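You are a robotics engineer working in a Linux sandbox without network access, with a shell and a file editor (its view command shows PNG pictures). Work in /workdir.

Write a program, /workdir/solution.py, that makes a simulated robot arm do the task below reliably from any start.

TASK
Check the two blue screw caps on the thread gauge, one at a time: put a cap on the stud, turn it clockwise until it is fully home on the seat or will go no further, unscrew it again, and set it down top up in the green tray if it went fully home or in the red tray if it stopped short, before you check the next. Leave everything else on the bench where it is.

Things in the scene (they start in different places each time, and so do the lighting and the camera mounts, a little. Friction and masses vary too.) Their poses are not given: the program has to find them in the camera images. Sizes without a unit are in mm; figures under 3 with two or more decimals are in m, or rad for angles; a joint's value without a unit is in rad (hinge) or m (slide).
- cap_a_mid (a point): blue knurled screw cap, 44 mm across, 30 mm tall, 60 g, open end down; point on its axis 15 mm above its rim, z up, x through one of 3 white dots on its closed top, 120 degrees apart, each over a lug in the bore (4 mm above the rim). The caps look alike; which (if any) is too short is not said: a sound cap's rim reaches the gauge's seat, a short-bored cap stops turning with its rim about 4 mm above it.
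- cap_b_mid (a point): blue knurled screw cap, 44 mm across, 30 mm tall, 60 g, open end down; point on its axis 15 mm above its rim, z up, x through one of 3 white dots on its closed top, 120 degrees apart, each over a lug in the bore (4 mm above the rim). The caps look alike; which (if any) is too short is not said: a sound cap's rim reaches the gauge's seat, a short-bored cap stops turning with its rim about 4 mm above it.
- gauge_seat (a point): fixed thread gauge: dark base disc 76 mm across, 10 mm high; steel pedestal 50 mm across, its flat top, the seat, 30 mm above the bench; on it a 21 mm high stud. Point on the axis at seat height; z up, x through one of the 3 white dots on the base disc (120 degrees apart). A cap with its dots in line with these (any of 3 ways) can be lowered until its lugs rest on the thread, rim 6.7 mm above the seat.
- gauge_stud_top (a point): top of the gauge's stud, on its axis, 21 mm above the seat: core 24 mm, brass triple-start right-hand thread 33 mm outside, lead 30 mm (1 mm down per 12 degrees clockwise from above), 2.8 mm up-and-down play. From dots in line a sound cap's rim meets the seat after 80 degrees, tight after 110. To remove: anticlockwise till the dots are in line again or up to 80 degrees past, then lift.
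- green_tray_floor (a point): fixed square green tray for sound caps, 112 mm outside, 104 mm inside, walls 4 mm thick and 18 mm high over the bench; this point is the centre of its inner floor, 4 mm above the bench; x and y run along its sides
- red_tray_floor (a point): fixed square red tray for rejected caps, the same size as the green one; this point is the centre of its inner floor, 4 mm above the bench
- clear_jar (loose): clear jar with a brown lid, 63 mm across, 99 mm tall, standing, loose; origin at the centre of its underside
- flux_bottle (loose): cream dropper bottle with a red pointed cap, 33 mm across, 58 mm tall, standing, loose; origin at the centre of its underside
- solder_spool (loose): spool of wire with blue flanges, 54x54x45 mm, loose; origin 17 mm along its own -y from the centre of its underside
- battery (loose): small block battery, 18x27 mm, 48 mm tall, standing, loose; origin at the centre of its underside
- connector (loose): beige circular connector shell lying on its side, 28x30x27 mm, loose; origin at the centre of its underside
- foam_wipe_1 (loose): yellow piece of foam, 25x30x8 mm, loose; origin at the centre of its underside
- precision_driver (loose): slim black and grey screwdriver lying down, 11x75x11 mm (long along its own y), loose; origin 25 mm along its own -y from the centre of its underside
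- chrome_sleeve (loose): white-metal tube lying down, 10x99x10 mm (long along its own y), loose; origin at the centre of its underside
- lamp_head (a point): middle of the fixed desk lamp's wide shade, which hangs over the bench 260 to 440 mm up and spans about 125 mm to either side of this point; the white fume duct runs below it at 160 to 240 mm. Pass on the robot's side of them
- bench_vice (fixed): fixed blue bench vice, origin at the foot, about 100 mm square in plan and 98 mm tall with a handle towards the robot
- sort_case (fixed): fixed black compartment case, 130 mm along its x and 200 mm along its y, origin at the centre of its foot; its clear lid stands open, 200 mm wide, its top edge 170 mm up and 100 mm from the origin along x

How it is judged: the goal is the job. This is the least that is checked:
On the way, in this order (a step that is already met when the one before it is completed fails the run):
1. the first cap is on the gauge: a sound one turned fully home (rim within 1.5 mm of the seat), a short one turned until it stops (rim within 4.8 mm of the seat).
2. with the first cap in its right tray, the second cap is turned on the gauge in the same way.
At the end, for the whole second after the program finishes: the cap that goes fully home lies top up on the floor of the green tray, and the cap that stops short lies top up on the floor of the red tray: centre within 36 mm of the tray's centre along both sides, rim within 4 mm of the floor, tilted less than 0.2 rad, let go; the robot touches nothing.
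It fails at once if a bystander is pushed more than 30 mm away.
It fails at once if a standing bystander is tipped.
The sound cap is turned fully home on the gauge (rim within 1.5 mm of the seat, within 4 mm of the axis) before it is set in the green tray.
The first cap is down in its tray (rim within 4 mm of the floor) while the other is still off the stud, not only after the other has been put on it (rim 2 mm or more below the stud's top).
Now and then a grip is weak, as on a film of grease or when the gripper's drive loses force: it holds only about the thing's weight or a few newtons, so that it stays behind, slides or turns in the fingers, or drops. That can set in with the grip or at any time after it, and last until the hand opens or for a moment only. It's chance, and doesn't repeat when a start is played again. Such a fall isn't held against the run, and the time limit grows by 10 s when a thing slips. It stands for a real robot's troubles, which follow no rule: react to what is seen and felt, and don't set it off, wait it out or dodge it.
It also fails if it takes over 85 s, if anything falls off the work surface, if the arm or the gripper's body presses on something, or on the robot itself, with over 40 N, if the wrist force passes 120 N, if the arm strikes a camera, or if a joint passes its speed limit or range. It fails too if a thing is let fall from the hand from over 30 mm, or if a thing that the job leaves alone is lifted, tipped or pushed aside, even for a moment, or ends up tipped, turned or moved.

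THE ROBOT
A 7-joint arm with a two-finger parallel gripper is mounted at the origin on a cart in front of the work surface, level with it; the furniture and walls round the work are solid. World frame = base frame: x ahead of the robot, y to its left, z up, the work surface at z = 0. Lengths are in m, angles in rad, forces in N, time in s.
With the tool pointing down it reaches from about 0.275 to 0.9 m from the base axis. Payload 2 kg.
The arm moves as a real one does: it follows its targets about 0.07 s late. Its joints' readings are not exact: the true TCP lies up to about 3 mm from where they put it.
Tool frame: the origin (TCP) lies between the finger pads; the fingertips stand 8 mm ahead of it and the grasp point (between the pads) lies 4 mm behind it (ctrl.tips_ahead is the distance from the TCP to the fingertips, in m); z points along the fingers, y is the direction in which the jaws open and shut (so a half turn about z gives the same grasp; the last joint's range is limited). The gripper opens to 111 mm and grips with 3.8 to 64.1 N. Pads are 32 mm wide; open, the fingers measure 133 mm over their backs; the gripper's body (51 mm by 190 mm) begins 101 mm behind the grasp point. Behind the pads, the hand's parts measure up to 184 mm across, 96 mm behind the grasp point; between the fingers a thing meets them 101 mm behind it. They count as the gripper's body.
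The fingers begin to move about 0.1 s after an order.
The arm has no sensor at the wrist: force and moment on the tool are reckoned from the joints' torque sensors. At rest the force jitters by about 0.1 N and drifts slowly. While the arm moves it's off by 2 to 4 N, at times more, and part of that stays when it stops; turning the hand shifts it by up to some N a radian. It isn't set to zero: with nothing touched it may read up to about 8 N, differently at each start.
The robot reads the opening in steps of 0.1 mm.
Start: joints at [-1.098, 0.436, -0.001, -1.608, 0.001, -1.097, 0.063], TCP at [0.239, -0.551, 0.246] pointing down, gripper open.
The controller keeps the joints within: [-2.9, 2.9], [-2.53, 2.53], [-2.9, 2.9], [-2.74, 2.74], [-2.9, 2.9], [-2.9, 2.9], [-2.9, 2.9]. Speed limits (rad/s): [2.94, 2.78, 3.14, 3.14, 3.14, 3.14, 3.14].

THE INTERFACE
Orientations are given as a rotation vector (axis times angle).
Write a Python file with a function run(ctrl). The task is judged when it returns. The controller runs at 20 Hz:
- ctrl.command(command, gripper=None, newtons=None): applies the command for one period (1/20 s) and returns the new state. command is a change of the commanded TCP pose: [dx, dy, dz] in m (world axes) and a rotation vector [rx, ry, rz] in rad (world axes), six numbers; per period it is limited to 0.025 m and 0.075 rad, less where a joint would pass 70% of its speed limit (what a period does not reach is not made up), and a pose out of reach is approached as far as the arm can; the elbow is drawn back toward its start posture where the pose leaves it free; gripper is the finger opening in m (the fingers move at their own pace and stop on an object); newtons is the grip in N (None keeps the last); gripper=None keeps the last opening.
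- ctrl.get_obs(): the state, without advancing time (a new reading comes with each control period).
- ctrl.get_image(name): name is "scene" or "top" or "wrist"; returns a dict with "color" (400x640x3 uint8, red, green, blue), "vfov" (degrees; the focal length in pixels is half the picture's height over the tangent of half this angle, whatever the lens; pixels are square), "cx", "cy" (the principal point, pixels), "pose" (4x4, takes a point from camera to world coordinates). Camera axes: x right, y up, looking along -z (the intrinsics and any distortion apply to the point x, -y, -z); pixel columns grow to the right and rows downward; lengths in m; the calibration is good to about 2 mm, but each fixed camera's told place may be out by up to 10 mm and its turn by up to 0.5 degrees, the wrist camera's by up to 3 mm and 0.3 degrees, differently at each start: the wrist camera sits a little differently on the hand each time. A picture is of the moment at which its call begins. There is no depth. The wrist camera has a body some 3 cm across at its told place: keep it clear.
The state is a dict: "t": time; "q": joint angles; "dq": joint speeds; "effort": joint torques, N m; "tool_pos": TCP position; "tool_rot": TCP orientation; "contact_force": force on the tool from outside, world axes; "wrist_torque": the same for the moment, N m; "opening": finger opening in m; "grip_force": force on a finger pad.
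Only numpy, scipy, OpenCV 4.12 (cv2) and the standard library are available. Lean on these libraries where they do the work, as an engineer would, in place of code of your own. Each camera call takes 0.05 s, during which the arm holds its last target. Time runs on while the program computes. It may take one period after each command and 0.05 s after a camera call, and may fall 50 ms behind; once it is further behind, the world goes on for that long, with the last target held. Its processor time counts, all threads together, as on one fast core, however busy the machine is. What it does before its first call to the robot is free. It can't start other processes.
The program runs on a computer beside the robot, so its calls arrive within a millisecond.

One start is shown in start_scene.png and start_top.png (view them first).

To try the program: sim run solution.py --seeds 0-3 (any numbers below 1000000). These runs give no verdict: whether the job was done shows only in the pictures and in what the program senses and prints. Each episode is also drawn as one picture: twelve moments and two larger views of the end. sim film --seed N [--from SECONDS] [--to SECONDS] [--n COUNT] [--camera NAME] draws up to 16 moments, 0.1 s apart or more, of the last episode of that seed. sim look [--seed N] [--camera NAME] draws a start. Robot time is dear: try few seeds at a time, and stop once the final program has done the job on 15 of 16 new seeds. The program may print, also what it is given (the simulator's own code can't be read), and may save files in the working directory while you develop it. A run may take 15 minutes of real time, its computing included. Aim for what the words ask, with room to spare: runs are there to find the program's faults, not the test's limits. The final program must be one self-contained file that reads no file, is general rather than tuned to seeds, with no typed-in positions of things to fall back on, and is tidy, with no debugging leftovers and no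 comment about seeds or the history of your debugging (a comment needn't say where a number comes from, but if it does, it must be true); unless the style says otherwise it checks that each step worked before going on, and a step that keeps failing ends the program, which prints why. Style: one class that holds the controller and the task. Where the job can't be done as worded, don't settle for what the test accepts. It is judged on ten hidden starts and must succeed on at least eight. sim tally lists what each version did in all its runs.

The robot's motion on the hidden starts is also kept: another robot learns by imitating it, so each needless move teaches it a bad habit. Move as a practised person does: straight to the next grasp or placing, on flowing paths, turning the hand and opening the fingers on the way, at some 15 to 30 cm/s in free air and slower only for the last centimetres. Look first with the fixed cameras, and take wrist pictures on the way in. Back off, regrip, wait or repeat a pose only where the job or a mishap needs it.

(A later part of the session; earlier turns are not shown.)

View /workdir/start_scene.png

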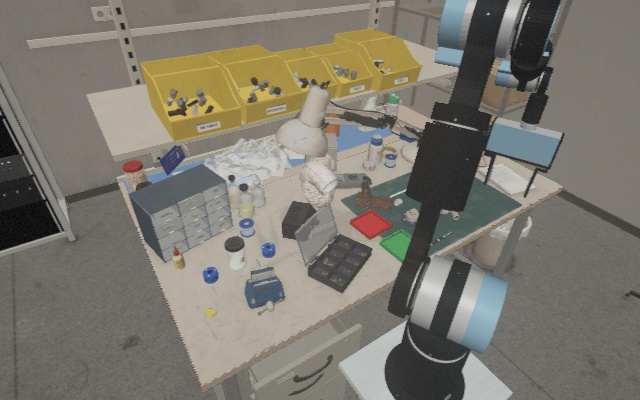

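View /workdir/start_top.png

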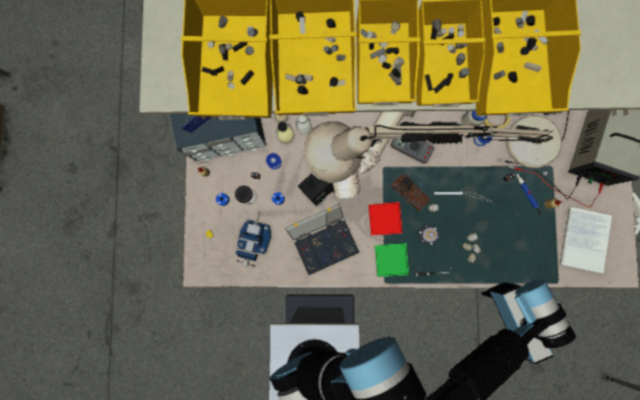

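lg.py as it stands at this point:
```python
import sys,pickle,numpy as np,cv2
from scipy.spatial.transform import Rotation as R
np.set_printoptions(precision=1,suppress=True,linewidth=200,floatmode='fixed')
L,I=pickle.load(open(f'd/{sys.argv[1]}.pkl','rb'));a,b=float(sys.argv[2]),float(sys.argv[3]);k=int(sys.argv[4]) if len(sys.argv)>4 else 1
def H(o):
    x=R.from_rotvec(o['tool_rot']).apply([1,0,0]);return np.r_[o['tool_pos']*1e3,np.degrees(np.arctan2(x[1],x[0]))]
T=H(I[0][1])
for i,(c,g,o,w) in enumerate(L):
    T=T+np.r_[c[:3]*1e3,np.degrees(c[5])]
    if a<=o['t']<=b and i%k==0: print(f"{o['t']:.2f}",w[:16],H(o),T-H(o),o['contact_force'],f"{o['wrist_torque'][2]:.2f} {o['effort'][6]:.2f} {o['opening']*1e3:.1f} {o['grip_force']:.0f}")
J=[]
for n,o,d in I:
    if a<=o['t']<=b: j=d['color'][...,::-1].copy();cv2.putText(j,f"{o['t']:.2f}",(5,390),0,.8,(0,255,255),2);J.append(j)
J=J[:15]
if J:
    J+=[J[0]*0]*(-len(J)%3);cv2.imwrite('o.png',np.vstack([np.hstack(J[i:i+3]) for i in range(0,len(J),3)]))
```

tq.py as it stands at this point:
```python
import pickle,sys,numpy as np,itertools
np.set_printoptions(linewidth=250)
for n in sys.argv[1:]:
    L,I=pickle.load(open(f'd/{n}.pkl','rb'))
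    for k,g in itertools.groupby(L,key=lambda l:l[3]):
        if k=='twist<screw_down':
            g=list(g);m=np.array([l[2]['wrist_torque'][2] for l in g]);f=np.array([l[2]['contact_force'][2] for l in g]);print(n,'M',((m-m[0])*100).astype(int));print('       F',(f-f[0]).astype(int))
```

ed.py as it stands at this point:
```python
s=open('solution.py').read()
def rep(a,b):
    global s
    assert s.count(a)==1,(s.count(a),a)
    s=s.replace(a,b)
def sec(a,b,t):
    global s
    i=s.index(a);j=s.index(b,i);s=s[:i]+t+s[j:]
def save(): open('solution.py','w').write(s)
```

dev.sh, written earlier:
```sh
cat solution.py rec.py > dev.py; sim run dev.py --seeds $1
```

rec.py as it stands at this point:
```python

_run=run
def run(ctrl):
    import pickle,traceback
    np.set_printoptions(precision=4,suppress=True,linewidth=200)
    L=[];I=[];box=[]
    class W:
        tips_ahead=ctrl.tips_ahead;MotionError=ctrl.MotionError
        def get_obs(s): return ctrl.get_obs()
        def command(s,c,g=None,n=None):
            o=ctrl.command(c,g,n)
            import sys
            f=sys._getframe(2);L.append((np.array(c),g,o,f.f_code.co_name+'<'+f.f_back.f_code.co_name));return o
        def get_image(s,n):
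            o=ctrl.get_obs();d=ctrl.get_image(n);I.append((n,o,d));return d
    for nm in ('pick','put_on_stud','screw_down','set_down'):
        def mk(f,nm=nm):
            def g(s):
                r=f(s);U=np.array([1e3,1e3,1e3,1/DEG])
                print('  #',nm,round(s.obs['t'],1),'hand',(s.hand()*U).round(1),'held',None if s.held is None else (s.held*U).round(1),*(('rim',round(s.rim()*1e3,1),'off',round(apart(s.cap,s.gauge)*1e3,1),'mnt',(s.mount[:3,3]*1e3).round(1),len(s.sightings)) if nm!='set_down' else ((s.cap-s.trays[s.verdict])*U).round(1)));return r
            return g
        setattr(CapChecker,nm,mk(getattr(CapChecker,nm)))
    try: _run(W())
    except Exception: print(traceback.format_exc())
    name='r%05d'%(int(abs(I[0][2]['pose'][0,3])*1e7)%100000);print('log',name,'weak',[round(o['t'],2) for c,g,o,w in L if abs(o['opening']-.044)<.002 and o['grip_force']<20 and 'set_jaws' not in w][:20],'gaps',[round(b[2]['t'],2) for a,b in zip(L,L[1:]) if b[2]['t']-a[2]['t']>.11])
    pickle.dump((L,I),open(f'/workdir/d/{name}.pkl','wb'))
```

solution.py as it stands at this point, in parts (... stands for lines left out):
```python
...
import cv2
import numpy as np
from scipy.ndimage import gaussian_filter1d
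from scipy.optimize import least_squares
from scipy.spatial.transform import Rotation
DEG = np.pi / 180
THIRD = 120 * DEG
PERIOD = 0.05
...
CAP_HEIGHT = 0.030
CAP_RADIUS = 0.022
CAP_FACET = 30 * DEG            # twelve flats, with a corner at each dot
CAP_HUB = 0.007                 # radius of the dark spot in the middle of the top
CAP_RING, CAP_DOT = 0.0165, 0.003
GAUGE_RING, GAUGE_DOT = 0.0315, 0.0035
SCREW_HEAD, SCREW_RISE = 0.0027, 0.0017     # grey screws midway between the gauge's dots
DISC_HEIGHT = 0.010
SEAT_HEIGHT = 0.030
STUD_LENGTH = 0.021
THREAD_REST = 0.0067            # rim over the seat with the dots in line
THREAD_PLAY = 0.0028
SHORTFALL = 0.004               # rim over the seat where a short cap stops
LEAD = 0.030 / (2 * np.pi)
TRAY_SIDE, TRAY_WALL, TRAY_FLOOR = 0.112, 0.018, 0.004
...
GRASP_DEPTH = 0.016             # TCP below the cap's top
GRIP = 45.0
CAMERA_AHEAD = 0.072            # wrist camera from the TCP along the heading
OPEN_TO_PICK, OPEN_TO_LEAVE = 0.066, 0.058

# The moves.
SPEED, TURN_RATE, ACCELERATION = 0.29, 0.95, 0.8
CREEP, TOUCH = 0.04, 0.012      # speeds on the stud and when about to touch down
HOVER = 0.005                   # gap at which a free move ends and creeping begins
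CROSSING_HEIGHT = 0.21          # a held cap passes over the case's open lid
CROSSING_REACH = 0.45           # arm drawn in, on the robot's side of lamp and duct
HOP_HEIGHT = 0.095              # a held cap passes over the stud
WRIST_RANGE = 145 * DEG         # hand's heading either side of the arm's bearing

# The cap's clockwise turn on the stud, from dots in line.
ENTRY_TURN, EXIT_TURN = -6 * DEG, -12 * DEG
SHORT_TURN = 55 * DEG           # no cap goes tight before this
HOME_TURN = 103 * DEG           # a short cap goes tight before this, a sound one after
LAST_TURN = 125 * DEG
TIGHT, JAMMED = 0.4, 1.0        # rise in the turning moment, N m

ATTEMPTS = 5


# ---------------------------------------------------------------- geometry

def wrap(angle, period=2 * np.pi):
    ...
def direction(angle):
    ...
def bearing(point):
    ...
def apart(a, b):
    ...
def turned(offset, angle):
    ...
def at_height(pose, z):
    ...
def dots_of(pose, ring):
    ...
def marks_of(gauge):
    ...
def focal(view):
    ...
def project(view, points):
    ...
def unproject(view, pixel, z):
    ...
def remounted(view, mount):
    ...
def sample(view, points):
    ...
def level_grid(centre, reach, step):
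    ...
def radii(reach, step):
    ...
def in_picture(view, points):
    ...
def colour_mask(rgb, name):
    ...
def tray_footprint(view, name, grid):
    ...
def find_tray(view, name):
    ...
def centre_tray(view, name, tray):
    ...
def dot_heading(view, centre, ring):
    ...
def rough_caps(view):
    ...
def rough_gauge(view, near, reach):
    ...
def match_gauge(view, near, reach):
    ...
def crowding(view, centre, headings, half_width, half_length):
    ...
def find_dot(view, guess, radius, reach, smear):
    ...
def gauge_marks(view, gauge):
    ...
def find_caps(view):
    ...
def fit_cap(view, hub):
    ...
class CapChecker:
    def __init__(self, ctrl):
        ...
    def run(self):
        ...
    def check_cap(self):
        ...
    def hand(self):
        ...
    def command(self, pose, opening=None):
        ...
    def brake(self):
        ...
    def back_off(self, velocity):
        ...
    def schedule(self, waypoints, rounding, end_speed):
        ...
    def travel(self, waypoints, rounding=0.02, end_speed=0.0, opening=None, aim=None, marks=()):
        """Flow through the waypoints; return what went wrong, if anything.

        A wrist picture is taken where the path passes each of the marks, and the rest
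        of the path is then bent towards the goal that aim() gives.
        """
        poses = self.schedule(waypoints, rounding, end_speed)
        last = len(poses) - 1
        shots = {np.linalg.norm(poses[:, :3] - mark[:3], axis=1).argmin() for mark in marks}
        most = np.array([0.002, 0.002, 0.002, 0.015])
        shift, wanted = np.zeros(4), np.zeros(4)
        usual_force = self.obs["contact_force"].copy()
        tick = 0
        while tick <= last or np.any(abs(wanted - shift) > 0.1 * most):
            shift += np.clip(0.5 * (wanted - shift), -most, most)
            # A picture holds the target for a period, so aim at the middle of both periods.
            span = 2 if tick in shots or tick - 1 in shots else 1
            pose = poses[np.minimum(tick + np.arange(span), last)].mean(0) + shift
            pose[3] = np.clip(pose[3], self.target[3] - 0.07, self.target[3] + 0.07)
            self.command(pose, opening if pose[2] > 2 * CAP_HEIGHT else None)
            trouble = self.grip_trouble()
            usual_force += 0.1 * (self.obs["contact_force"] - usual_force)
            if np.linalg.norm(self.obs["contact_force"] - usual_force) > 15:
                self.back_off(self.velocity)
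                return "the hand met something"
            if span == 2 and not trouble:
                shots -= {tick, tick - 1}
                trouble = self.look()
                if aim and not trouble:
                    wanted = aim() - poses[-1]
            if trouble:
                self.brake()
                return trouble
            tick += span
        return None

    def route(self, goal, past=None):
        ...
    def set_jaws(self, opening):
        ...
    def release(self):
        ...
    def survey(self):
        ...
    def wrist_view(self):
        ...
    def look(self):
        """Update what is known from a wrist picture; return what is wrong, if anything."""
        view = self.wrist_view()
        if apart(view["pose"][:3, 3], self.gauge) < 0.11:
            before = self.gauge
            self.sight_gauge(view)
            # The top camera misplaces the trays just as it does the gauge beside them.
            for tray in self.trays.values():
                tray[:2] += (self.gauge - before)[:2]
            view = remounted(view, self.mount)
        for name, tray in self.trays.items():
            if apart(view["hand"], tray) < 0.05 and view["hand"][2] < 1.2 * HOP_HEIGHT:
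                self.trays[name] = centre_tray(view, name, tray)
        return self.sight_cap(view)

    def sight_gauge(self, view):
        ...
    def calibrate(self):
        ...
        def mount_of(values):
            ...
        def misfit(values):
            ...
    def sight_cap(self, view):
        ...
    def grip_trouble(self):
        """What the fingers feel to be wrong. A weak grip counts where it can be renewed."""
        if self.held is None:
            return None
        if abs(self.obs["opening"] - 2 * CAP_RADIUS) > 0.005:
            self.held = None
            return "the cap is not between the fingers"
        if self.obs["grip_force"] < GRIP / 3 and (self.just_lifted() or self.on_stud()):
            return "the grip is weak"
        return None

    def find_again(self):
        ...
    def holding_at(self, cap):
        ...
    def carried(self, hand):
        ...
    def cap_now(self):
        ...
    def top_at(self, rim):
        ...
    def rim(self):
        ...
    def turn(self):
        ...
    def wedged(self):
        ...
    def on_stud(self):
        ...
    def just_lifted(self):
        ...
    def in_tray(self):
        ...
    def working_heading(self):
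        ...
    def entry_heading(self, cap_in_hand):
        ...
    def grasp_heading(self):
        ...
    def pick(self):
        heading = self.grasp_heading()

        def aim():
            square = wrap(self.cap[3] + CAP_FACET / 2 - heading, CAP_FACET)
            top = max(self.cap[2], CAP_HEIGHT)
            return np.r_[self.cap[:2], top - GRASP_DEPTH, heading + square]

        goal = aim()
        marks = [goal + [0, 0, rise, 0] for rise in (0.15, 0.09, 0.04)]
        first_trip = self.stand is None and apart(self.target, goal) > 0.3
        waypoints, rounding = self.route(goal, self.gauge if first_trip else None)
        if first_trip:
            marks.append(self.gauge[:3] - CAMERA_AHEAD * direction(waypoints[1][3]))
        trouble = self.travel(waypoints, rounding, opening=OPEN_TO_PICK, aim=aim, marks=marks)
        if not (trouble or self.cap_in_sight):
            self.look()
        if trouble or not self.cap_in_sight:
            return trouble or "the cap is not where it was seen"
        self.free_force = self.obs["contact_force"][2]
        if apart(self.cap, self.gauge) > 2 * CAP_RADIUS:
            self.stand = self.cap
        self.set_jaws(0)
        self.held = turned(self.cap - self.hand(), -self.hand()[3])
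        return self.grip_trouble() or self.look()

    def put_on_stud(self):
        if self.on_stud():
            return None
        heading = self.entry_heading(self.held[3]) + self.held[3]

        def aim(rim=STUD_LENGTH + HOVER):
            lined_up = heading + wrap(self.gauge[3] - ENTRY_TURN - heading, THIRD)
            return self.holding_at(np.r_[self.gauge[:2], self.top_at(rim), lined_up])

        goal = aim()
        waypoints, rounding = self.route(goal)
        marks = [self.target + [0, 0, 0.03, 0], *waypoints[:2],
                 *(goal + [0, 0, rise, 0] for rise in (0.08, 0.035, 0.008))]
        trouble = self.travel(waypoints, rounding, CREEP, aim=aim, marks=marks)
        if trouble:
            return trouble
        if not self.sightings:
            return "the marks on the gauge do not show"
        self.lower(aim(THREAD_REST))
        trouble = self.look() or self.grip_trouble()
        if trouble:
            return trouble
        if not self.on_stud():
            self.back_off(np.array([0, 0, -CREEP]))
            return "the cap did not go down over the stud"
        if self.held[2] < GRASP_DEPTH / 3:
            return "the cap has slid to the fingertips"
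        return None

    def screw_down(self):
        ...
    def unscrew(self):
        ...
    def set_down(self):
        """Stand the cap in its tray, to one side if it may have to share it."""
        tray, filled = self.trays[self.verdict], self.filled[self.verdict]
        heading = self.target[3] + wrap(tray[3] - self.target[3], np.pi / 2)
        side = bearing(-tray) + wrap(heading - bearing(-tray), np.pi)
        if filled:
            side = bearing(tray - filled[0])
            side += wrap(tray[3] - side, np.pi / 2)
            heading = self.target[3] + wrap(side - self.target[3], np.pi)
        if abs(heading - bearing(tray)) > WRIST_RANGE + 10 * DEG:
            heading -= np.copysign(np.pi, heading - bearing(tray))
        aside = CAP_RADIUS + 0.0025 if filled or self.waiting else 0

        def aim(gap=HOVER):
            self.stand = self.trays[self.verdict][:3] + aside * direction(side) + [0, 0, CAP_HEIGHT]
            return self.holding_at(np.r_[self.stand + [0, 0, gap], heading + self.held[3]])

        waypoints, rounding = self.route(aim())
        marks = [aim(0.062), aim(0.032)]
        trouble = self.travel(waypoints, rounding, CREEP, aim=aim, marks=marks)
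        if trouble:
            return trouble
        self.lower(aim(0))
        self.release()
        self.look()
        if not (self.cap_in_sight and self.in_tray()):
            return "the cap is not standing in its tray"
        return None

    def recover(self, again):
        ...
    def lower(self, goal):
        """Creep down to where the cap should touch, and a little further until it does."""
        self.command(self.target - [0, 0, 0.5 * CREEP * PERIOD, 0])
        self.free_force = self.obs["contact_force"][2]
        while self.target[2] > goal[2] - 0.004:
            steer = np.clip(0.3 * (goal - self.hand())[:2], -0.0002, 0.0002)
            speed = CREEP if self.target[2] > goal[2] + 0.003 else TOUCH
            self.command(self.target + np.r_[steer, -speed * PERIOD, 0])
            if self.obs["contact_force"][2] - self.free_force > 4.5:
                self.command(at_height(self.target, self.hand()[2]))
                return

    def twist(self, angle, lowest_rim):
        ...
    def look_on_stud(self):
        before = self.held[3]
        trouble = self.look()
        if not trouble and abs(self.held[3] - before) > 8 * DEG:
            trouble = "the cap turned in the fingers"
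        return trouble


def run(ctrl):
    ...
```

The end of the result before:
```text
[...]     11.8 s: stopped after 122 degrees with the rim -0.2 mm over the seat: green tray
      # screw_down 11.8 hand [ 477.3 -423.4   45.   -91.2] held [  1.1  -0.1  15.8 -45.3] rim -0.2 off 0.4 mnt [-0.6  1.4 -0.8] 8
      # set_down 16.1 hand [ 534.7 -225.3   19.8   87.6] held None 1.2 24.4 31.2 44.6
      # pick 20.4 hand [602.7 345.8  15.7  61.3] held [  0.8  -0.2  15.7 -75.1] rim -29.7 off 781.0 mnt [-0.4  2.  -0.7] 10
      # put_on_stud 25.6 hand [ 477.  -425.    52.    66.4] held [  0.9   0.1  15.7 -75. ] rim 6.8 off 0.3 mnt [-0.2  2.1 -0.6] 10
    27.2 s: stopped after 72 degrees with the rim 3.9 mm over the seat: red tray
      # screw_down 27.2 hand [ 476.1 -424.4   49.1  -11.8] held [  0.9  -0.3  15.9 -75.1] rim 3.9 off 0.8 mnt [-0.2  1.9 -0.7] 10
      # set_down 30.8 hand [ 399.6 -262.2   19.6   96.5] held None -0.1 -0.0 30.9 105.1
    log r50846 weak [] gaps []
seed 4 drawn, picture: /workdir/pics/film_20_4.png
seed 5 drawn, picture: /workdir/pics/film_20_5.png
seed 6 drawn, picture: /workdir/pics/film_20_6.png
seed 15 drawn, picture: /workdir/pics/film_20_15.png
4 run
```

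```bash
cd /workdir; python3 lg.py r43192 19.9 32.5 4 | cut -c1-130;python3 lg.py r62563 18.1 20.5 2 | cut -c1-130; python3 tq.py r43192 r50846; cat > pk.py <<'E'
import pickle,sys,numpy as np
from scipy.ndimage import median_filter
for n in sys.argv[1:]:
    L,I=pickle.load(open(f'd/{n}.pkl','rb'));F=np.array([l[2]['contact_force'] for l in L]);D=F-median_filter(F,(31,1));m=np.linalg.norm(D,axis=1)
    print(n,[(round(l[2]['t'],2),l[3],int(x)) for l,x in zip(L,m) if x>14],'q7',np.abs([l[2]['q'][6] for l in L]).max().round(2))
E
python3 pk.py r43192 r89640 r50846 r62563
```

View /workdir/pics/film_20_4.png

```text
19.90 set_jaws<pick [572.1 347.4  14.6  56.7] [ 0.3  0.3 -0.6 -0.0] [ 2.1  1.4 -0.4] 0.11 0.03 66.0 0
20.10 set_jaws<pick [572.3 347.5  14.5  56.7] [ 0.1  0.2 -0.5 -0.0] [ 2.1  1.4 -1.5] 0.11 0.03 43.7 45
20.35 travel<put_on_st [571.9 347.6  15.9  56.7] [ 0.6  0.0  6.9 -0.0] [ 2.2  1.5 -2.4] 0.12 0.03 43.9 16
20.60 travel<put_on_st [572.0 346.9  55.9  56.7] [ 0.3  0.7 20.5 -0.0] [ 3.1 -0.0 -3.7] 0.16 0.08 43.9 16
20.80 travel<put_on_st [572.4 347.4 117.4  56.6] [-1.2 -0.7 16.4 -0.1] [ 2.9 -0.1 -1.4] 0.16 0.06 43.9 16
21.00 travel<put_on_st [565.9 343.2 173.3  56.0] [ -9.9 -10.8  18.2  -1.0] [ 2.7  3.1 -2.3] 0.09 0.20 43.9 16
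21.25 travel<put_on_st [527.0 304.4 209.0  51.8] [-14.5 -13.1   0.0  -1.4] [ 2.6 -0.3 -0.5] 0.17 0.27 43.9 16
21.45 travel<put_on_st [484.5 264.1 212.2  47.4] [-13.5 -12.7  -2.1  -1.4] [ 2.4  0.8 -1.1] 0.14 0.22 43.9 16
21.65 travel<put_on_st [444.5 222.8 211.6  43.0] [-10.9 -15.0  -1.5  -1.6] [ 2.2  1.2 -0.3] 0.13 0.22 43.9 16
21.90 travel<put_on_st [414.0 162.5 212.6  37.5] [ -3.2 -22.1  -2.6  -2.0] [ 2.1  1.6 -1.0] 0.11 0.02 43.9 16
22.10 travel<put_on_st [409.3 102.0 211.8  32.6] [ -0.3 -19.1  -1.8  -1.6] [ 1.3 -0.8 -1.3] 0.09 -0.02 43.9 16
22.30 travel<put_on_st [410.3  44.2 211.6  28.2] [ -0.5 -18.9  -1.6  -1.5] [ 1.5  0.0 -2.0] 0.06 -0.04 43.9 16
22.50 travel<put_on_st [410.7 -13.5 211.8  23.8] [  0.1 -18.6  -1.8  -1.5] [ 1.0 -0.9 -1.8] 0.07 -0.03 43.9 16
22.70 travel<put_on_st [412.2 -71.2 211.8  19.4] [ -0.3 -18.5  -1.8  -1.5] [ 1.7 -1.2 -1.6] 0.12 0.02 43.9 16
22.90 travel<put_on_st [ 414.2 -128.9  211.8   14.9] [  0.6 -18.3  -1.8  -1.4] [ 1.7 -1.2 -1.6] 0.13 0.03 43.9 16
23.10 travel<put_on_st [ 420.0 -186.3  212.0   10.5] [  2.6 -17.8  -2.0  -1.4] [ 0.4 -1.2 -0.8] 0.08 -0.02 43.9 16
23.30 travel<put_on_st [ 431.0 -243.8  212.1    5.9] [  4.5 -16.5  -2.1  -1.3] [-1.2 -1.7 -1.1] 0.03 -0.06 43.9 16
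23.50 travel<put_on_st [ 445.4 -299.6  212.0    1.5] [  4.9 -16.3  -2.2  -1.3] [-0.0 -1.3 -1.5] 0.06 -0.02 43.9 16
23.70 travel<put_on_st [ 460.4 -355.2  210.7   -2.8] [  4.7 -16.0  -4.6  -1.3] [-1.4 -1.9 -1.3] 0.05 0.14 43.9 16
23.90 travel<put_on_st [ 474.2 -407.4  194.4   -6.8] [  2.5  -6.6 -17.0  -0.7] [-0.5 -2.2  1.0] 0.01 0.10 43.9 16
24.15 travel<put_on_st [ 477.9 -425.5  129.6   -8.4] [  1.6   1.4 -16.1   0.1] [-1.2 -2.8 -0.6] 0.11 0.03 43.9 16
24.40 travel<put_on_st [ 480.1 -424.9   88.9   -8.4] [-0.6  0.4 -7.2  0.0] [-0.4 -1.5 -1.6] 0.04 0.14 43.9 16
24.65 lower<put_on_stu [ 479.9 -425.2   72.1   -8.4] [-0.4  0.5 -2.9  0.0] [-0.1 -1.7 -1.5] 0.07 0.17 43.9 16
24.85 lower<put_on_stu [ 479.7 -424.7   64.7   -8.4] [-0.6  0.3 -3.5 -0.0] [-0.3 -1.7 -1.3] 0.08 0.17 43.9 16
25.05 lower<put_on_stu [ 479.1 -424.5   56.0   -8.4] [ 0.1  0.1 -2.7  0.0] [-0.9 -1.5 -1.2] 0.06 0.14 43.9 16
25.25 lower<put_on_stu [ 479.2 -424.5   51.1   -8.4] [ 0.5 -0.2 -0.3  0.0] [-1.1 -1.1  0.6] 0.06 0.15 43.9 16
25.45 lower<put_on_stu [ 480.0 -424.7   49.4   -8.4] [-0.4 -0.0 -1.0 -0.0] [-0.8 -0.9  0.6] 0.07 0.16 43.9 16
25.70 screw_down<g [ 479.3 -424.7   46.9   -8.4] [-0.1 -0.0  1.2  0.0] [ 0.6 -0.6  0.2] 0.07 0.16 43.9 16
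25.90 twist<screw_down [ 478.7 -425.6   47.4  -16.7] [ 1.1  0.8 -0.3 -3.7] [-0.9 -1.9 -0.2] 0.07 0.20 43.9 16
26.10 twist<screw_down [ 479.0 -424.9   45.6  -28.6] [ 0.9  0.2  0.4 -3.8] [-1.3 -0.9 -0.2] 0.06 0.18 43.9 16
26.30 twist<screw_down [ 479.2 -424.9   44.7  -40.6] [ 0.9  0.2  0.4 -3.8] [-2.0 -1.0 -1.6] 0.09 0.21 43.9 16
26.50 twist<screw_down [ 479.3 -424.9   43.7  -52.6] [ 0.9  0.3  0.3 -3.8] [-4.8 -0.7 -0.2] 0.14 0.25 43.9 16
26.75 twist<screw_down [ 479.4 -424.9   42.7  -64.8] [ 0.8  0.4  0.4 -3.5] [-5.0  0.2  0.9] 0.13 0.27 43.9 16
26.95 twist<screw_down [ 479.4 -424.9   42.0  -76.6] [ 0.9  0.7 -0.0 -3.7] [-4.9  1.1  0.4] 0.18 0.28 43.9 16
27.15 twist<screw_down [ 480.0 -424.8   41.9  -88.5] [ 0.4  0.6  0.1 -3.8] [-3.4  2.9  4.5] 0.38 0.49 43.7 45
27.35 twist<screw_down [ 480.3 -424.6   41.8  -99.1] [ 0.2  0.4  0.3 -2.3] [-2.8  3.9  8.0] 0.86 0.96 43.7 45
27.60 twist<unscrew [ 480.3 -424.5   41.8 -101.5] [0.2 0.4 0.6 3.3] [-4.7  3.5  8.9] 0.28 0.10 43.7 45
27.80 twist<unscrew [ 480.4 -424.7   42.0  -87.0] [-0.1  0.7  1.0  4.9] [-4.6 -0.9 -2.2] 0.18 0.06 43.7 45
28.00 twist<unscrew [ 479.6 -424.5   42.1  -71.1] [0.5 0.4 0.9 5.0] [-4.7 -1.2  1.3] 0.19 0.06 43.7 45
28.20 twist<unscrew [ 479.4 -424.5   42.2  -55.1] [0.6 0.4 1.5 5.0] [-3.5 -1.8 -2.6] 0.14 0.02 43.7 45
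28.45 twist<unscrew [ 478.5 -425.1   43.2  -39.1] [1.4 0.6 1.8 5.0] [-2.4 -2.6 -1.4] 0.14 0.01 43.7 45
28.65 twist<unscrew [ 479.4 -424.5   44.6  -23.1] [ 0.5 -0.1  1.8  5.0] [-2.3 -2.0 -1.0] 0.08 -0.06 43.7 45
28.85 twist<unscrew [ 479.3 -424.9   45.9   -7.1] [0.6 0.1 1.8 5.0] [-1.0 -2.6 -2.2] 0.08 -0.04 43.7 45
29.10 unscrew<check_ca [ 477.9 -425.2   48.1    1.8] [1.9 0.4 5.9 0.1] [-0.2 -0.1 -2.7] 0.00 -0.08 43.7 45
29.30 unscrew<check_ca [ 479.8 -424.6   61.9    1.9] [ 0.0 -0.3  4.1 -0.1] [ 0.1 -2.1 -2.7] 0.09 -0.01 43.7 45
29.50 travel<set_down [ 479.8 -421.7   79.5    1.9] [2.2 4.9 9.3 0.2] [-1.6 -3.1 -3.7] 0.06 0.01 43.7 45
29.70 travel<set_down [ 488.7 -394.5   98.0    2.4] [ 4.3 19.6 -3.0  0.6] [-0.7 -3.8 -1.8] 0.11 0.21 43.7 45
29.90 travel<set_down [ 503.3 -337.0   96.7    3.8] [ 3.9 16.4 -1.7  0.3] [-0.1 -3.2 -1.4] 0.15 0.25 43.7 45
30.10 travel<set_down [ 517.9 -282.2   96.7    5.1] [ 3.4 15.2 -2.0  0.2] [-0.1 -1.3 -1.3] 0.06 0.16 43.7 45
30.30 travel<set_down [ 531.0 -239.7   91.8    6.3] [ -1.8   2.8 -17.7  -0.3] [0.7 0.2 0.5] 0.08 0.19 43.7 45
30.60 travel<set_down [ 527.7 -230.9   39.3    6.0] [ 1.5 -1.1 -5.7  0.0] [-1.0 -0.8 -2.0] 0.06 0.14 43.7 45
30.80 travel<set_down [ 529.3 -232.5   24.2    6.0] [-0.1  0.9 -3.7  0.0] [ 0.3 -0.9 -1.6] 0.04 -0.05 43.7 45
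31.00 lower<set_down [ 529.4 -232.0   16.6    6.0] [-0.3  0.7 -1.9  0.0] [-0.6 -1.7 -2.2] 0.05 -0.05 43.7 45
31.20 lower<set_down [ 528.9 -231.2   13.6    6.0] [ 0.1 -0.1 -1.2 -0.0] [ 0.1 -1.6 -2.2] 0.08 -0.03 43.7 45
31.40 lower<set_down [ 528.4 -231.2   12.0    6.0] [ 1.0 -0.4 -0.0  0.0] [-4.9  2.7 17.9] 0.13 0.05 43.7 45
31.60 set_jaws<release [ 529.0 -231.7   12.1    6.0] [ 0.4 -0.0 -0.2  0.0] [-0.4 -2.0 -1.6] 0.08 -0.01 55.1 0
31.85 travel<run [ 527.6 -231.0   16.6    6.0] [ 1.8 -0.7 11.2  0.0] [-0.0 -2.4 -3.5] 0.11 0.02 58.0 0
32.05 travel<run [ 528.9 -231.6   53.3    6.0] [ 0.5 -0.1 11.3  0.0] [-0.7 -2.2 -0.2] 0.08 -0.02 58.0 0
32.25 travel<run [ 530.5 -232.2   82.9    6.0] [-1.1  0.6  2.7  0.0] [-0.4 -2.2 -2.0] 0.08 -0.01 58.0 0
32.45 travel<run [ 529.0 -231.6   92.8    6.0] [ 0.4 -0.1  2.2  0.0] [-0.5 -1.1 -2.9] 0.03 -0.05 58.0 0
18.10 set_jaws<pick [571.6 347.9  14.1  66.5] [ 0.6  0.4 -0.1 -0.0] [-3.8 -2.9  1.4] 0.62 0.54 43.7 45
18.25 travel<put_on_st [572.1 348.2  14.7  66.5] [ 0.0  0.1  0.2 -0.0] [-3.9 -3.3  1.7] 0.65 0.56 43.7 45
18.35 travel<put_on_st [571.6 348.2  15.9  66.5] [ 0.5  0.1  7.0 -0.0] [-3.5 -3.1  0.3] 0.60 0.50 43.7 45
18.45 travel<put_on_st [570.1 347.1  24.7  66.5] [ 2.0  1.2 19.4 -0.0] [-3.6 -3.2 -1.7] 0.61 0.52 43.9 8
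18.55 brake<travel [570.9 347.5  46.4  66.5] [1.2 0.8 8.3 0.0] [-4.1 -3.3  1.5] 0.60 0.51 43.6 45
18.65 brake<travel [574.8 349.8  60.8  66.5] [-2.7 -1.5 -3.4  0.0] [-3.8 -3.4  1.7] 0.73 0.63 43.6 45
18.80 travel<recover [573.2 348.9  59.5  66.5] [-1.1 -0.6 -3.0  0.0] [-3.9 -3.1  0.5] 0.68 0.59 43.6 45
18.90 travel<recover [572.3 348.5  55.0  66.5] [-0.2 -0.2 -5.5 -0.0] [-4.0 -3.2  2.3] 0.63 0.54 43.6 45
19.00 travel<recover [572.6 348.5  46.1  66.5] [-0.7 -0.3 -7.2  0.0] [-4.3 -3.8  1.9] 0.75 0.66 43.6 45
19.10 travel<recover [571.3 347.7  34.5  66.5] [ 0.5  0.4 -3.4  0.0] [-4.7 -3.6  0.3] 0.77 0.67 43.6 45
19.20 travel<recover [570.5 347.3  26.3  66.5] [ 1.3  0.7 -0.8 -0.0] [-4.1 -4.1  0.7] 0.67 0.59 43.6 45
19.30 travel<recover [570.9 347.6  22.3  66.5] [ 0.8  0.4  0.2 -0.0] [-4.7 -3.5  0.7] 0.79 0.70 43.6 45
19.40 lower<recover [571.4 347.8  21.0  66.5] [ 0.5  0.3 -1.6 -0.0] [-4.7 -3.1  1.6] 0.76 0.66 43.6 45
19.50 lower<recover [571.8 347.9  20.0  66.5] [ 0.3  0.3 -1.8  0.0] [-10.6  -3.7  28.4] 0.76 0.68 43.6 45
19.60 set_jaws<release [571.7 347.9  20.2  66.5] [ 0.3  0.3 -0.1 -0.0] [-6.7 -3.7 11.4] 0.78 0.69 43.6 45
19.70 set_jaws<release [571.7 347.9  20.2  66.5] [ 0.3  0.2 -0.1 -0.0] [-4.8 -3.1  1.9] 0.75 0.67 49.9 0
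19.80 travel<find_agai [571.7 347.9  20.2  66.5] [ 0.4  0.3 -0.2 -0.0] [-4.7 -3.1  2.2] 0.74 0.66 57.0 0
20.05 travel<pick [572.2 348.3  18.7  66.5] [ 0.1  0.0 -3.0  0.0] [-4.5 -3.2  2.3] 0.70 0.62 58.0 0
20.15 set_jaws<pick [572.3 348.2  15.4  66.5] [-0.0  0.1 -0.5  0.0] [-3.8 -3.0  1.8] 0.64 0.55 58.0 0
20.25 set_jaws<pick [571.6 347.8  13.7  66.5] [0.6 0.5 1.2 0.0] [-4.1 -2.9  1.7] 0.66 0.58 51.7 0
20.35 set_jaws<pick [571.8 348.0  14.0  66.6] [0.4 0.3 0.9 0.0] [-4.0 -2.9  1.3] 0.67 0.56 43.7 45
20.50 travel<put_on_st [571.9 348.2  14.4  66.6] [ 0.4  0.1  4.4 -0.0] [-3.5 -3.1  0.4] 0.62 0.54 43.7 45
r43192 M [  0  -1  -2  -2  -5  -8  -6  -4  -5  -8  -3  -5  -5  -1   0  -1   0   1   0  -3  -3  -8  -9  -3 -10  -3  -1  -1   3   1   0  -1  -1   1   6   3   4   1   0   3   3  10  23  33  37  47]
       F [ 0 -1  0  0  0  0  0  0  0  0  1  0  0  0  0  0  0  0  0  0  0  0  0  0  0  0  0  0  0  0  1  0  2  4  6  2  1  2  2  3  4  3  4  7  6  8]
r43192 M [  0  -4  -3  -5  -9 -10  -8  -7  -6  -3  -2  -4  -4  -2  -4   0   0   1   2   0  -1   0  -1   4   6   9  17  24  32  45  57  73  89  98]
       F [ 0  0  0  0  0  0  0  0  0 -1 -1 -1 -1 -1 -1  0  1  1  0  1  1  0  1  0  7  5  5  4  3  3  4  8  5  5]
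r50846 M [  0   4   0   1  12  28  21  28  32  25  33  29  34  24  32  22  24  21  10   2   5  22  35  45  42  47  52  50  48  52  54  57  55  56  55  64  70  74  74  82  90  85  83  93  92  97  88  91  94 105 126 140]
       F [ 0 -1  0 -1  0 -1 -1 -1 -1 -1  0  0  0  0  0  0 -1  0 -1  0  0  0  0  0  0  0  0  0  0  0  0  0  0  0  0  0  0  0  0  0  0 10  5  0  0  3  2  3  0 -1  2  6]
r50846 M [  0   0 -13 -28 -28 -24 -29 -26 -24 -16 -26 -19 -20 -16 -26 -26 -29 -26  -9 -12 -34 -32 -18  -5  -2   3  20]
       F [ 0  0  0  0 -1 -1 -1 -1 -1 -1 -1  0  0 -1 -1  0  0  3  6  2  1  4  6  5  6  6  6]
r43192 [(15.65, 'lower<set_down', 36), (15.7, 'lower<set_down', 36), (15.75, 'set_jaws<release', 16), (27.65, 'twist<unscrew', 15), (31.35, 'lower<set_down', 30), (31.4, 'lower<set_down', 20)] q7 1.11
r89640 [(11.0, 'twist<unscrew', 14), (14.5, 'lower<set_down', 53), (14.55, 'lower<set_down', 34), (14.6, 'set_jaws<release', 14), (27.0, 'twist<unscrew', 15), (31.05, 'lower<set_down', 23), (31.1, 'lower<set_down', 19)] q7 2.21
r50846 [(11.9, 'twist<unscrew', 15), (15.85, 'lower<set_down', 23), (27.35, 'twist<unscrew', 15), (30.5, 'lower<set_down', 33), (30.55, 'lower<set_down', 21)] q7 2.17
r62563 [(8.15, 'lower<put_on_stud', 14), (10.35, 'twist<unscrew', 17), (13.65, 'lower<set_down', 36), (13.7, 'lower<set_down', 25), (19.5, 'lower<recover', 27), (19.55, 'lower<recover', 15), (31.45, 'lower<set_down', 21)] q7 2.13
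```

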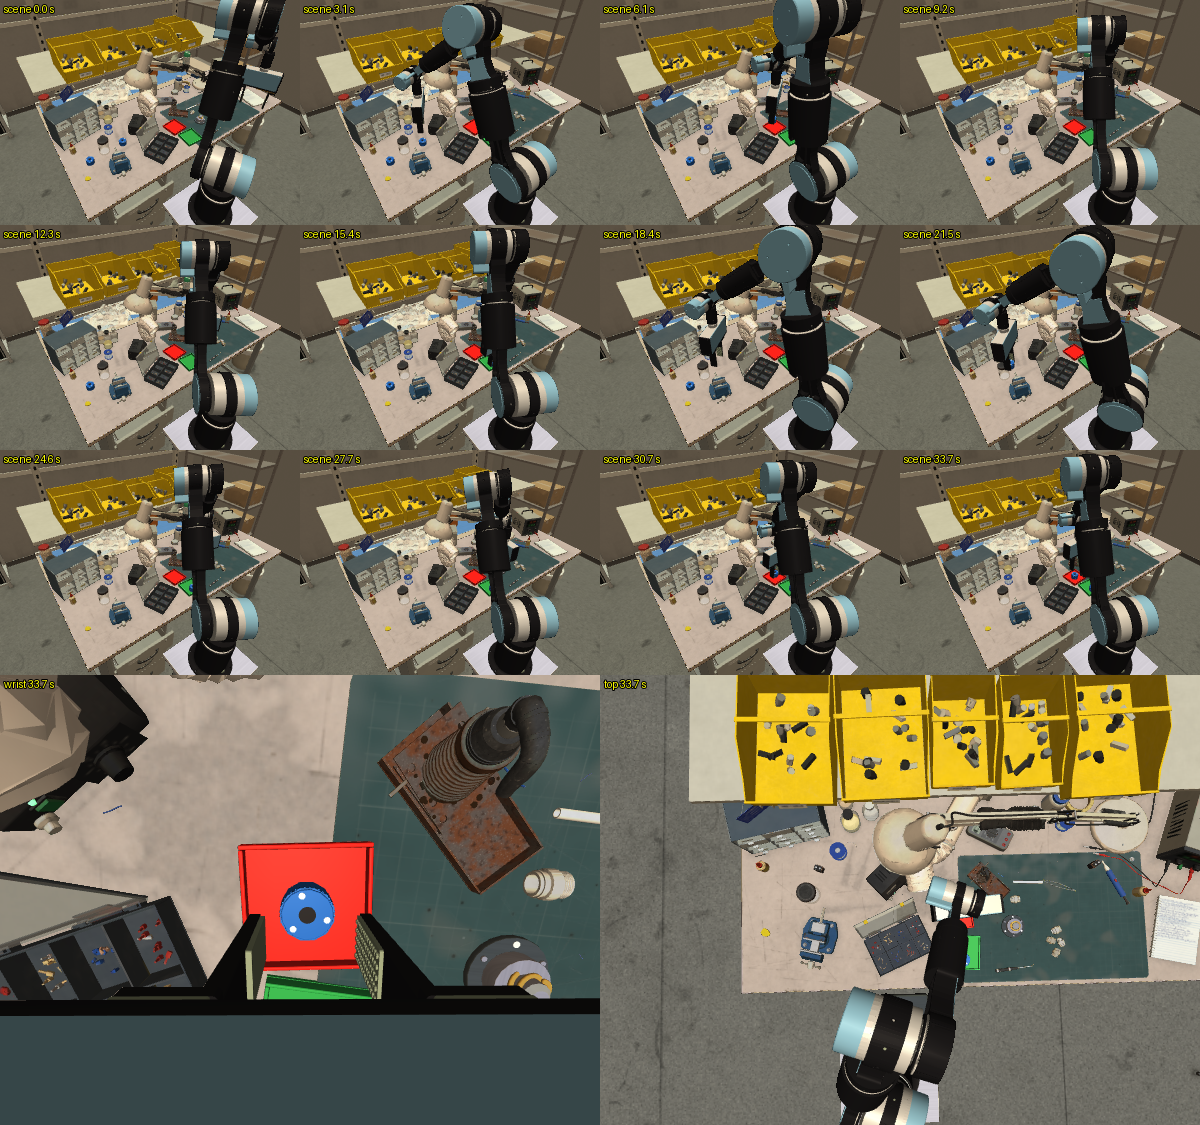

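```bash
cd /workdir; python3 - <<'E'
from ed import *
rep('< GRIP / 3 and','< 0.75 * GRIP and')
rep('TIGHT, JAMMED = 0.4, 1.0 ','TIGHT, JAMMED = 0.5, 1.1 ')
rep('CREEP, TOUCH = 0.04, 0.012','CREEP, TOUCH = 0.04, 0.008')
rep('speed = CREEP if self.target[2] > goal[2] + 0.003 else TOUCH','speed = np.clip(4 * (self.target[2] - goal[2]), TOUCH, CREEP)')
rep('''        self.command(self.target - [0, 0, 0.5 * CREEP * PERIOD, 0])
''','')
rep('''rounding, CREEP, aim=aim, marks=marks)
        if trouble:
            return trouble
        self.lower(aim(0))''','''rounding, CREEP / 2, aim=aim, marks=marks)
        if trouble:
            return trouble
        self.lower(aim(0))''')
rep('tray[:2] += (self.gauge - before)[:2]','tray[:3] += (self.gauge - before)[:3]')
rep('''        if self.held[2] < GRASP_DEPTH / 3:
            return "the cap has slid to the fingertips"
''','''        if not GRASP_DEPTH / 3 < self.held[2] < GRASP_DEPTH + 0.004:
            return "the cap has slid in the fingers"
''')
sec('        before = self.held[3]','        return trouble\n\n\ndef run','''        """Look, and check that the cap has gone along with the hand."""
        before = self.held
        trouble = self.look()
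        if not trouble and np.any(abs(self.held - before)[2:] > [0.0025, 8 * DEG]):
            trouble = "the cap slipped in the fingers"
''')
save()
r=open('rec.py').read().replace("o['grip_force']<20","o['grip_force']<40").replace("[round(o['t'],2) for c,g,o,w in L if abs","[(round(o['t'],2),int(o['grip_force'])) for c,g,o,w in L if abs").replace("[:20]","[:8]").replace("('pick','put_on_stud','screw_down','set_down')","('pick','put_on_stud','set_down')");open('rec.py','w').write(r)
E
sh dev.sh 7,8,9,10,12,14 | grep -v drawn
```

```text
seed 7: ran (34.1 s)
  peaks (forces smoothed over 0.04 s; joint_speed as a share of its limit): {'wrist_N': 24.68, 'joint_speed': 0.38}
  printed:
      # pick 4.2 hand [607.3 137.6  15.   41.8] held [-0.   1.3 15.3 15.2] rim -30.0 off 563.8 mnt [-0.   0.1 -0.3] 1
      # put_on_stud 9.1 hand [ 479.4 -417.    54.    78.7] held [ 2.4 -0.2 12.5 15. ] rim 5.9 off 0.6 mnt [ 1.8  2.  -0. ] 5
    11.6 s: stopped after 127 degrees with the rim -0.8 mm over the seat: green tray
      # set_down 16.2 hand [ 380.8 -232.2   21.3   95.7] held None -2.2 24.4 29.6 194.9
      # pick 20.4 hand [599.6 350.   14.5  64.6] held [  0.5  -0.3  15.6 -45.1] rim -30.3 off 775.1 mnt [ 2.   0.9 -0.2] 10
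      # put_on_stud 25.9 hand [ 479.5 -415.5   50.9   18.7] held [  0.7  -0.2  15.9 -45.1] rim 6.3 off 0.1 mnt [ 1.6  1.  -0.1] 10
    27.8 s: stopped after 86 degrees with the rim 3.3 mm over the seat: red tray
      # set_down 31.9 hand [ 534.9 -233.2   18.    -3.5] held None 0.1 0.5 29.7 -45.1
    log r13317 weak [(5.0, 25), (5.05, 6), (5.15, 4), (5.2, 4)] gaps []
seed 8: ran (32.6 s)
  peaks (forces smoothed over 0.04 s; joint_speed as a share of its limit): {'wrist_N': 21.4, 'joint_speed': 0.37}
  printed:
      # pick 4.2 hand [614.6 140.4  14.9  64.6] held [ -0.2   1.6  15.1 -45.2] rim -30.6 off 469.3 mnt [-0.   0.1 -0.6] 1
      # put_on_stud 8.7 hand [ 376.1 -268.5   57.1   22.5] held [  2.9   0.    9.7 -45.1] rim 6.4 off 0.1 mnt [1.5 2.8 0.4] 5
    11.1 s: stopped after 123 degrees with the rim -0.4 mm over the seat: green tray
      # set_down 15.4 hand [ 508.9 -245.    24.3   -0. ] held None -24.5 0.2 29.8 44.8
      # pick 19.7 hand [568.3 340.1  14.8  78.2] held [  0.2   0.   15.7 -75.1] rim -29.8 off 637.6 mnt [1.4 2.  0.2] 10
      # put_on_stud 24.6 hand [ 377.5 -268.1   50.7   52.3] held [  0.2   0.2  15.8 -75. ] rim 6.3 off 0.2 mnt [1.6 2.  0.2] 10
    26.4 s: stopped after 86 degrees with the rim 3.5 mm over the seat: red tray
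      # set_down 30.4 hand [ 462.4 -408.6   18.3   85.8] held None 0.3 0.3 29.7 14.5
    log r91202 weak [(7.0, 25), (7.05, 6)] gaps []
seed 9: ran (34.2 s)
  peaks (forces smoothed over 0.04 s; joint_speed as a share of its limit): {'wrist_N': 21.47, 'joint_speed': 0.38}
  printed:
      # pick 4.3 hand [635.9 143.3  14.9  56. ] held [ -0.3  -0.6  16.  -75.1] rim -29.1 off 582.5 mnt [0. 0. 0.] 0
      # put_on_stud 9.2 hand [ 461.5 -416.2   50.9   -4.8] held [ -1.2  -0.   16.4 -75.1] rim 6.9 off 0.4 mnt [-0.8  0.1 -0.3] 4
    11.2 s: stopped after 87 degrees with the rim 3.7 mm over the seat: red tray
      # set_down 15.2 hand [ 517.1 -245.9   18.2   -8. ] held None -24.5 3.4 30.4 -75.1
      # pick 19.5 hand [575.5 353.4  14.7  58.6] held [   0.8   -0.1   16.8 -105. ] rim -28.9 off 778.7 mnt [-0.9  2.2  0.1] 8
      # put_on_stud 24.9 hand [ 461.2 -416.4   50.7   25.1] held [   0.7    0.1   16.8 -105. ] rim 7.1 off 0.3 mnt [-0.7  2.2  0.1] 10
    27.6 s: stopped after 126 degrees with the rim -0.2 mm over the seat: green tray
      # set_down 32.0 hand [ 393.2 -254.    18.     6.8] held None 0.1 -0.3 29.9 -15.0
    log r83243 weak [] gaps []
seed 10: ran (36.75 s)
  peaks (forces smoothed over 0.04 s; joint_speed as a share of its limit): {'wrist_N': 23.66, 'joint_speed': 0.38}
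  printed:
      # pick 4.2 hand [620.7 145.9  14.9  38.5] held [ -0.3   2.6  13.9 -14.7] rim -30.9 off 563.7 mnt [ 0.  -0.1  0.2] 1
      # put_on_stud 4.7 hand [620.9 145.8  21.   38.5] held [ -0.3   2.6  13.9 -14.7] rim -24.9 off 563.7 mnt [ 0.  -0.1  0.2] 1
    4.7 s: the grip is weak
      # pick 6.7 hand [620.5 146.3  14.4  38.5] held [ -0.2   2.6  14.2 -14.8] rim -31.2 off 564.1 mnt [ 0.  -0.1  0.2] 1
      # put_on_stud 11.5 hand [ 472.2 -404.1   51.    99.5] held [  2.5  -0.2  14.8 -15.1] rim 6.2 off 1.1 mnt [2.8 2.6 1.1] 5
    13.4 s: stopped after 89 degrees with the rim 3.2 mm over the seat: red tray
      # set_down 17.6 hand [ 543.6 -228.    18.1   86.2] held None 1.4 24.0 29.2 74.9
      # pick 21.9 hand [597.2 338.4  14.1  69.4] held [  0.1  -0.3  14.3 -75. ] rim -30.9 off 751.8 mnt [3.  2.1 1. ] 9
      # put_on_stud 27.4 hand [ 471.  -402.9   50.8   39.4] held [  0.5  -0.2  14.7 -75. ] rim 6.1 off 0.3 mnt [2.4 2.4 1.2] 10
    29.9 s: stopped after 126 degrees with the rim -0.7 mm over the seat: green tray
      # set_down 34.6 hand [ 387.5 -274.5   17.8    5.9] held None -0.0 0.1 29.5 15.0
    log r32157 weak [(4.4, 20), (4.45, 17), (4.5, 17), (4.55, 17), (4.6, 17), (4.65, 17), (4.75, 17), (4.8, 17)] gaps [6.25]
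seed 12: ran (34.2 s)
  peaks (forces smoothed over 0.04 s; joint_speed as a share of its limit): {'wrist_N': 23.1, 'joint_speed': 0.38}
  printed:
      # pick 4.2 hand [599.4 126.1  15.4  60.8] held [ -0.2   0.9  15.4 -45.1] rim -30.4 off 544.0 mnt [-0.   0.3 -1.2] 1
      # put_on_stud 8.9 hand [ 482.1 -407.7   51.6   86.2] held [  0.5  -0.1  16.  -45.2] rim 6.5 off 0.5 mnt [ 0.9  1.  -0.9] 5
    11.8 s: stopped after 123 degrees with the rim -0.3 mm over the seat: green tray
      # set_down 16.4 hand [ 389.1 -240.4   18.8   85.1] held None 2.8 24.0 29.6 44.7
      # pick 20.6 hand [565.1 336.4  15.1  70.8] held [  0.7  -0.3  15.8 -75.2] rim -30.1 off 749.9 mnt [ 1.1  0.3 -1. ] 10
      # put_on_stud 26.0 hand [ 481.1 -408.1   51.4   -3.9] held [  0.8  -0.2  15.7 -75.1] rim 6.0 off 0.1 mnt [ 0.4  0.5 -1. ] 10
    28.1 s: stopped after 82 degrees with the rim 2.9 mm over the seat: red tray
      # set_down 32.0 hand [ 538.  -253.4   18.6   -1.8] held None -0.3 -0.4 29.6 -75.1
    log r33315 weak [] gaps []
seed 14: ran (32.65 s)
  peaks (forces smoothed over 0.04 s; joint_speed as a share of its limit): {'wrist_N': 24.3, 'joint_speed': 0.38}
  printed:
      # pick 4.3 hand [586.7 129.2  14.9  90.9] held [  -0.4    0.    14.9 -135.1] rim -30.8 off 385.4 mnt [-0.   0.2 -0.7] 1
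      # put_on_stud 8.6 hand [ 532.2 -256.3   51.    75.6] held [   1.9   -0.1   15.4 -135.3] rim 5.8 off 0.1 mnt [-0.1  2.7  0. ] 5
    10.3 s: stopped after 85 degrees with the rim 3.1 mm over the seat: red tray
      # set_down 14.3 hand [ 377.9 -237.7   18.3   86.7] held None 2.1 24.2 29.2 -45.3
      # pick 18.6 hand [563.7 337.3  14.3  74.4] held [  0.7  -0.3  15.9 -75. ] rim -30.3 off 593.7 mnt [-0.1  2.6 -0. ] 9
      # put_on_stud 23.4 hand [ 532.1 -255.    50.6   15.5] held [  0.8  -0.2  16.1 -75.1] rim 6.2 off 0.2 mnt [-0.5  2.5  0.1] 10
    25.9 s: stopped after 126 degrees with the rim -0.6 mm over the seat: green tray
      # set_down 30.5 hand [ 460.8 -407.8   17.9    0. ] held None -0.4 0.3 29.7 14.9
    log r94596 weak [] gaps []
6 run
```

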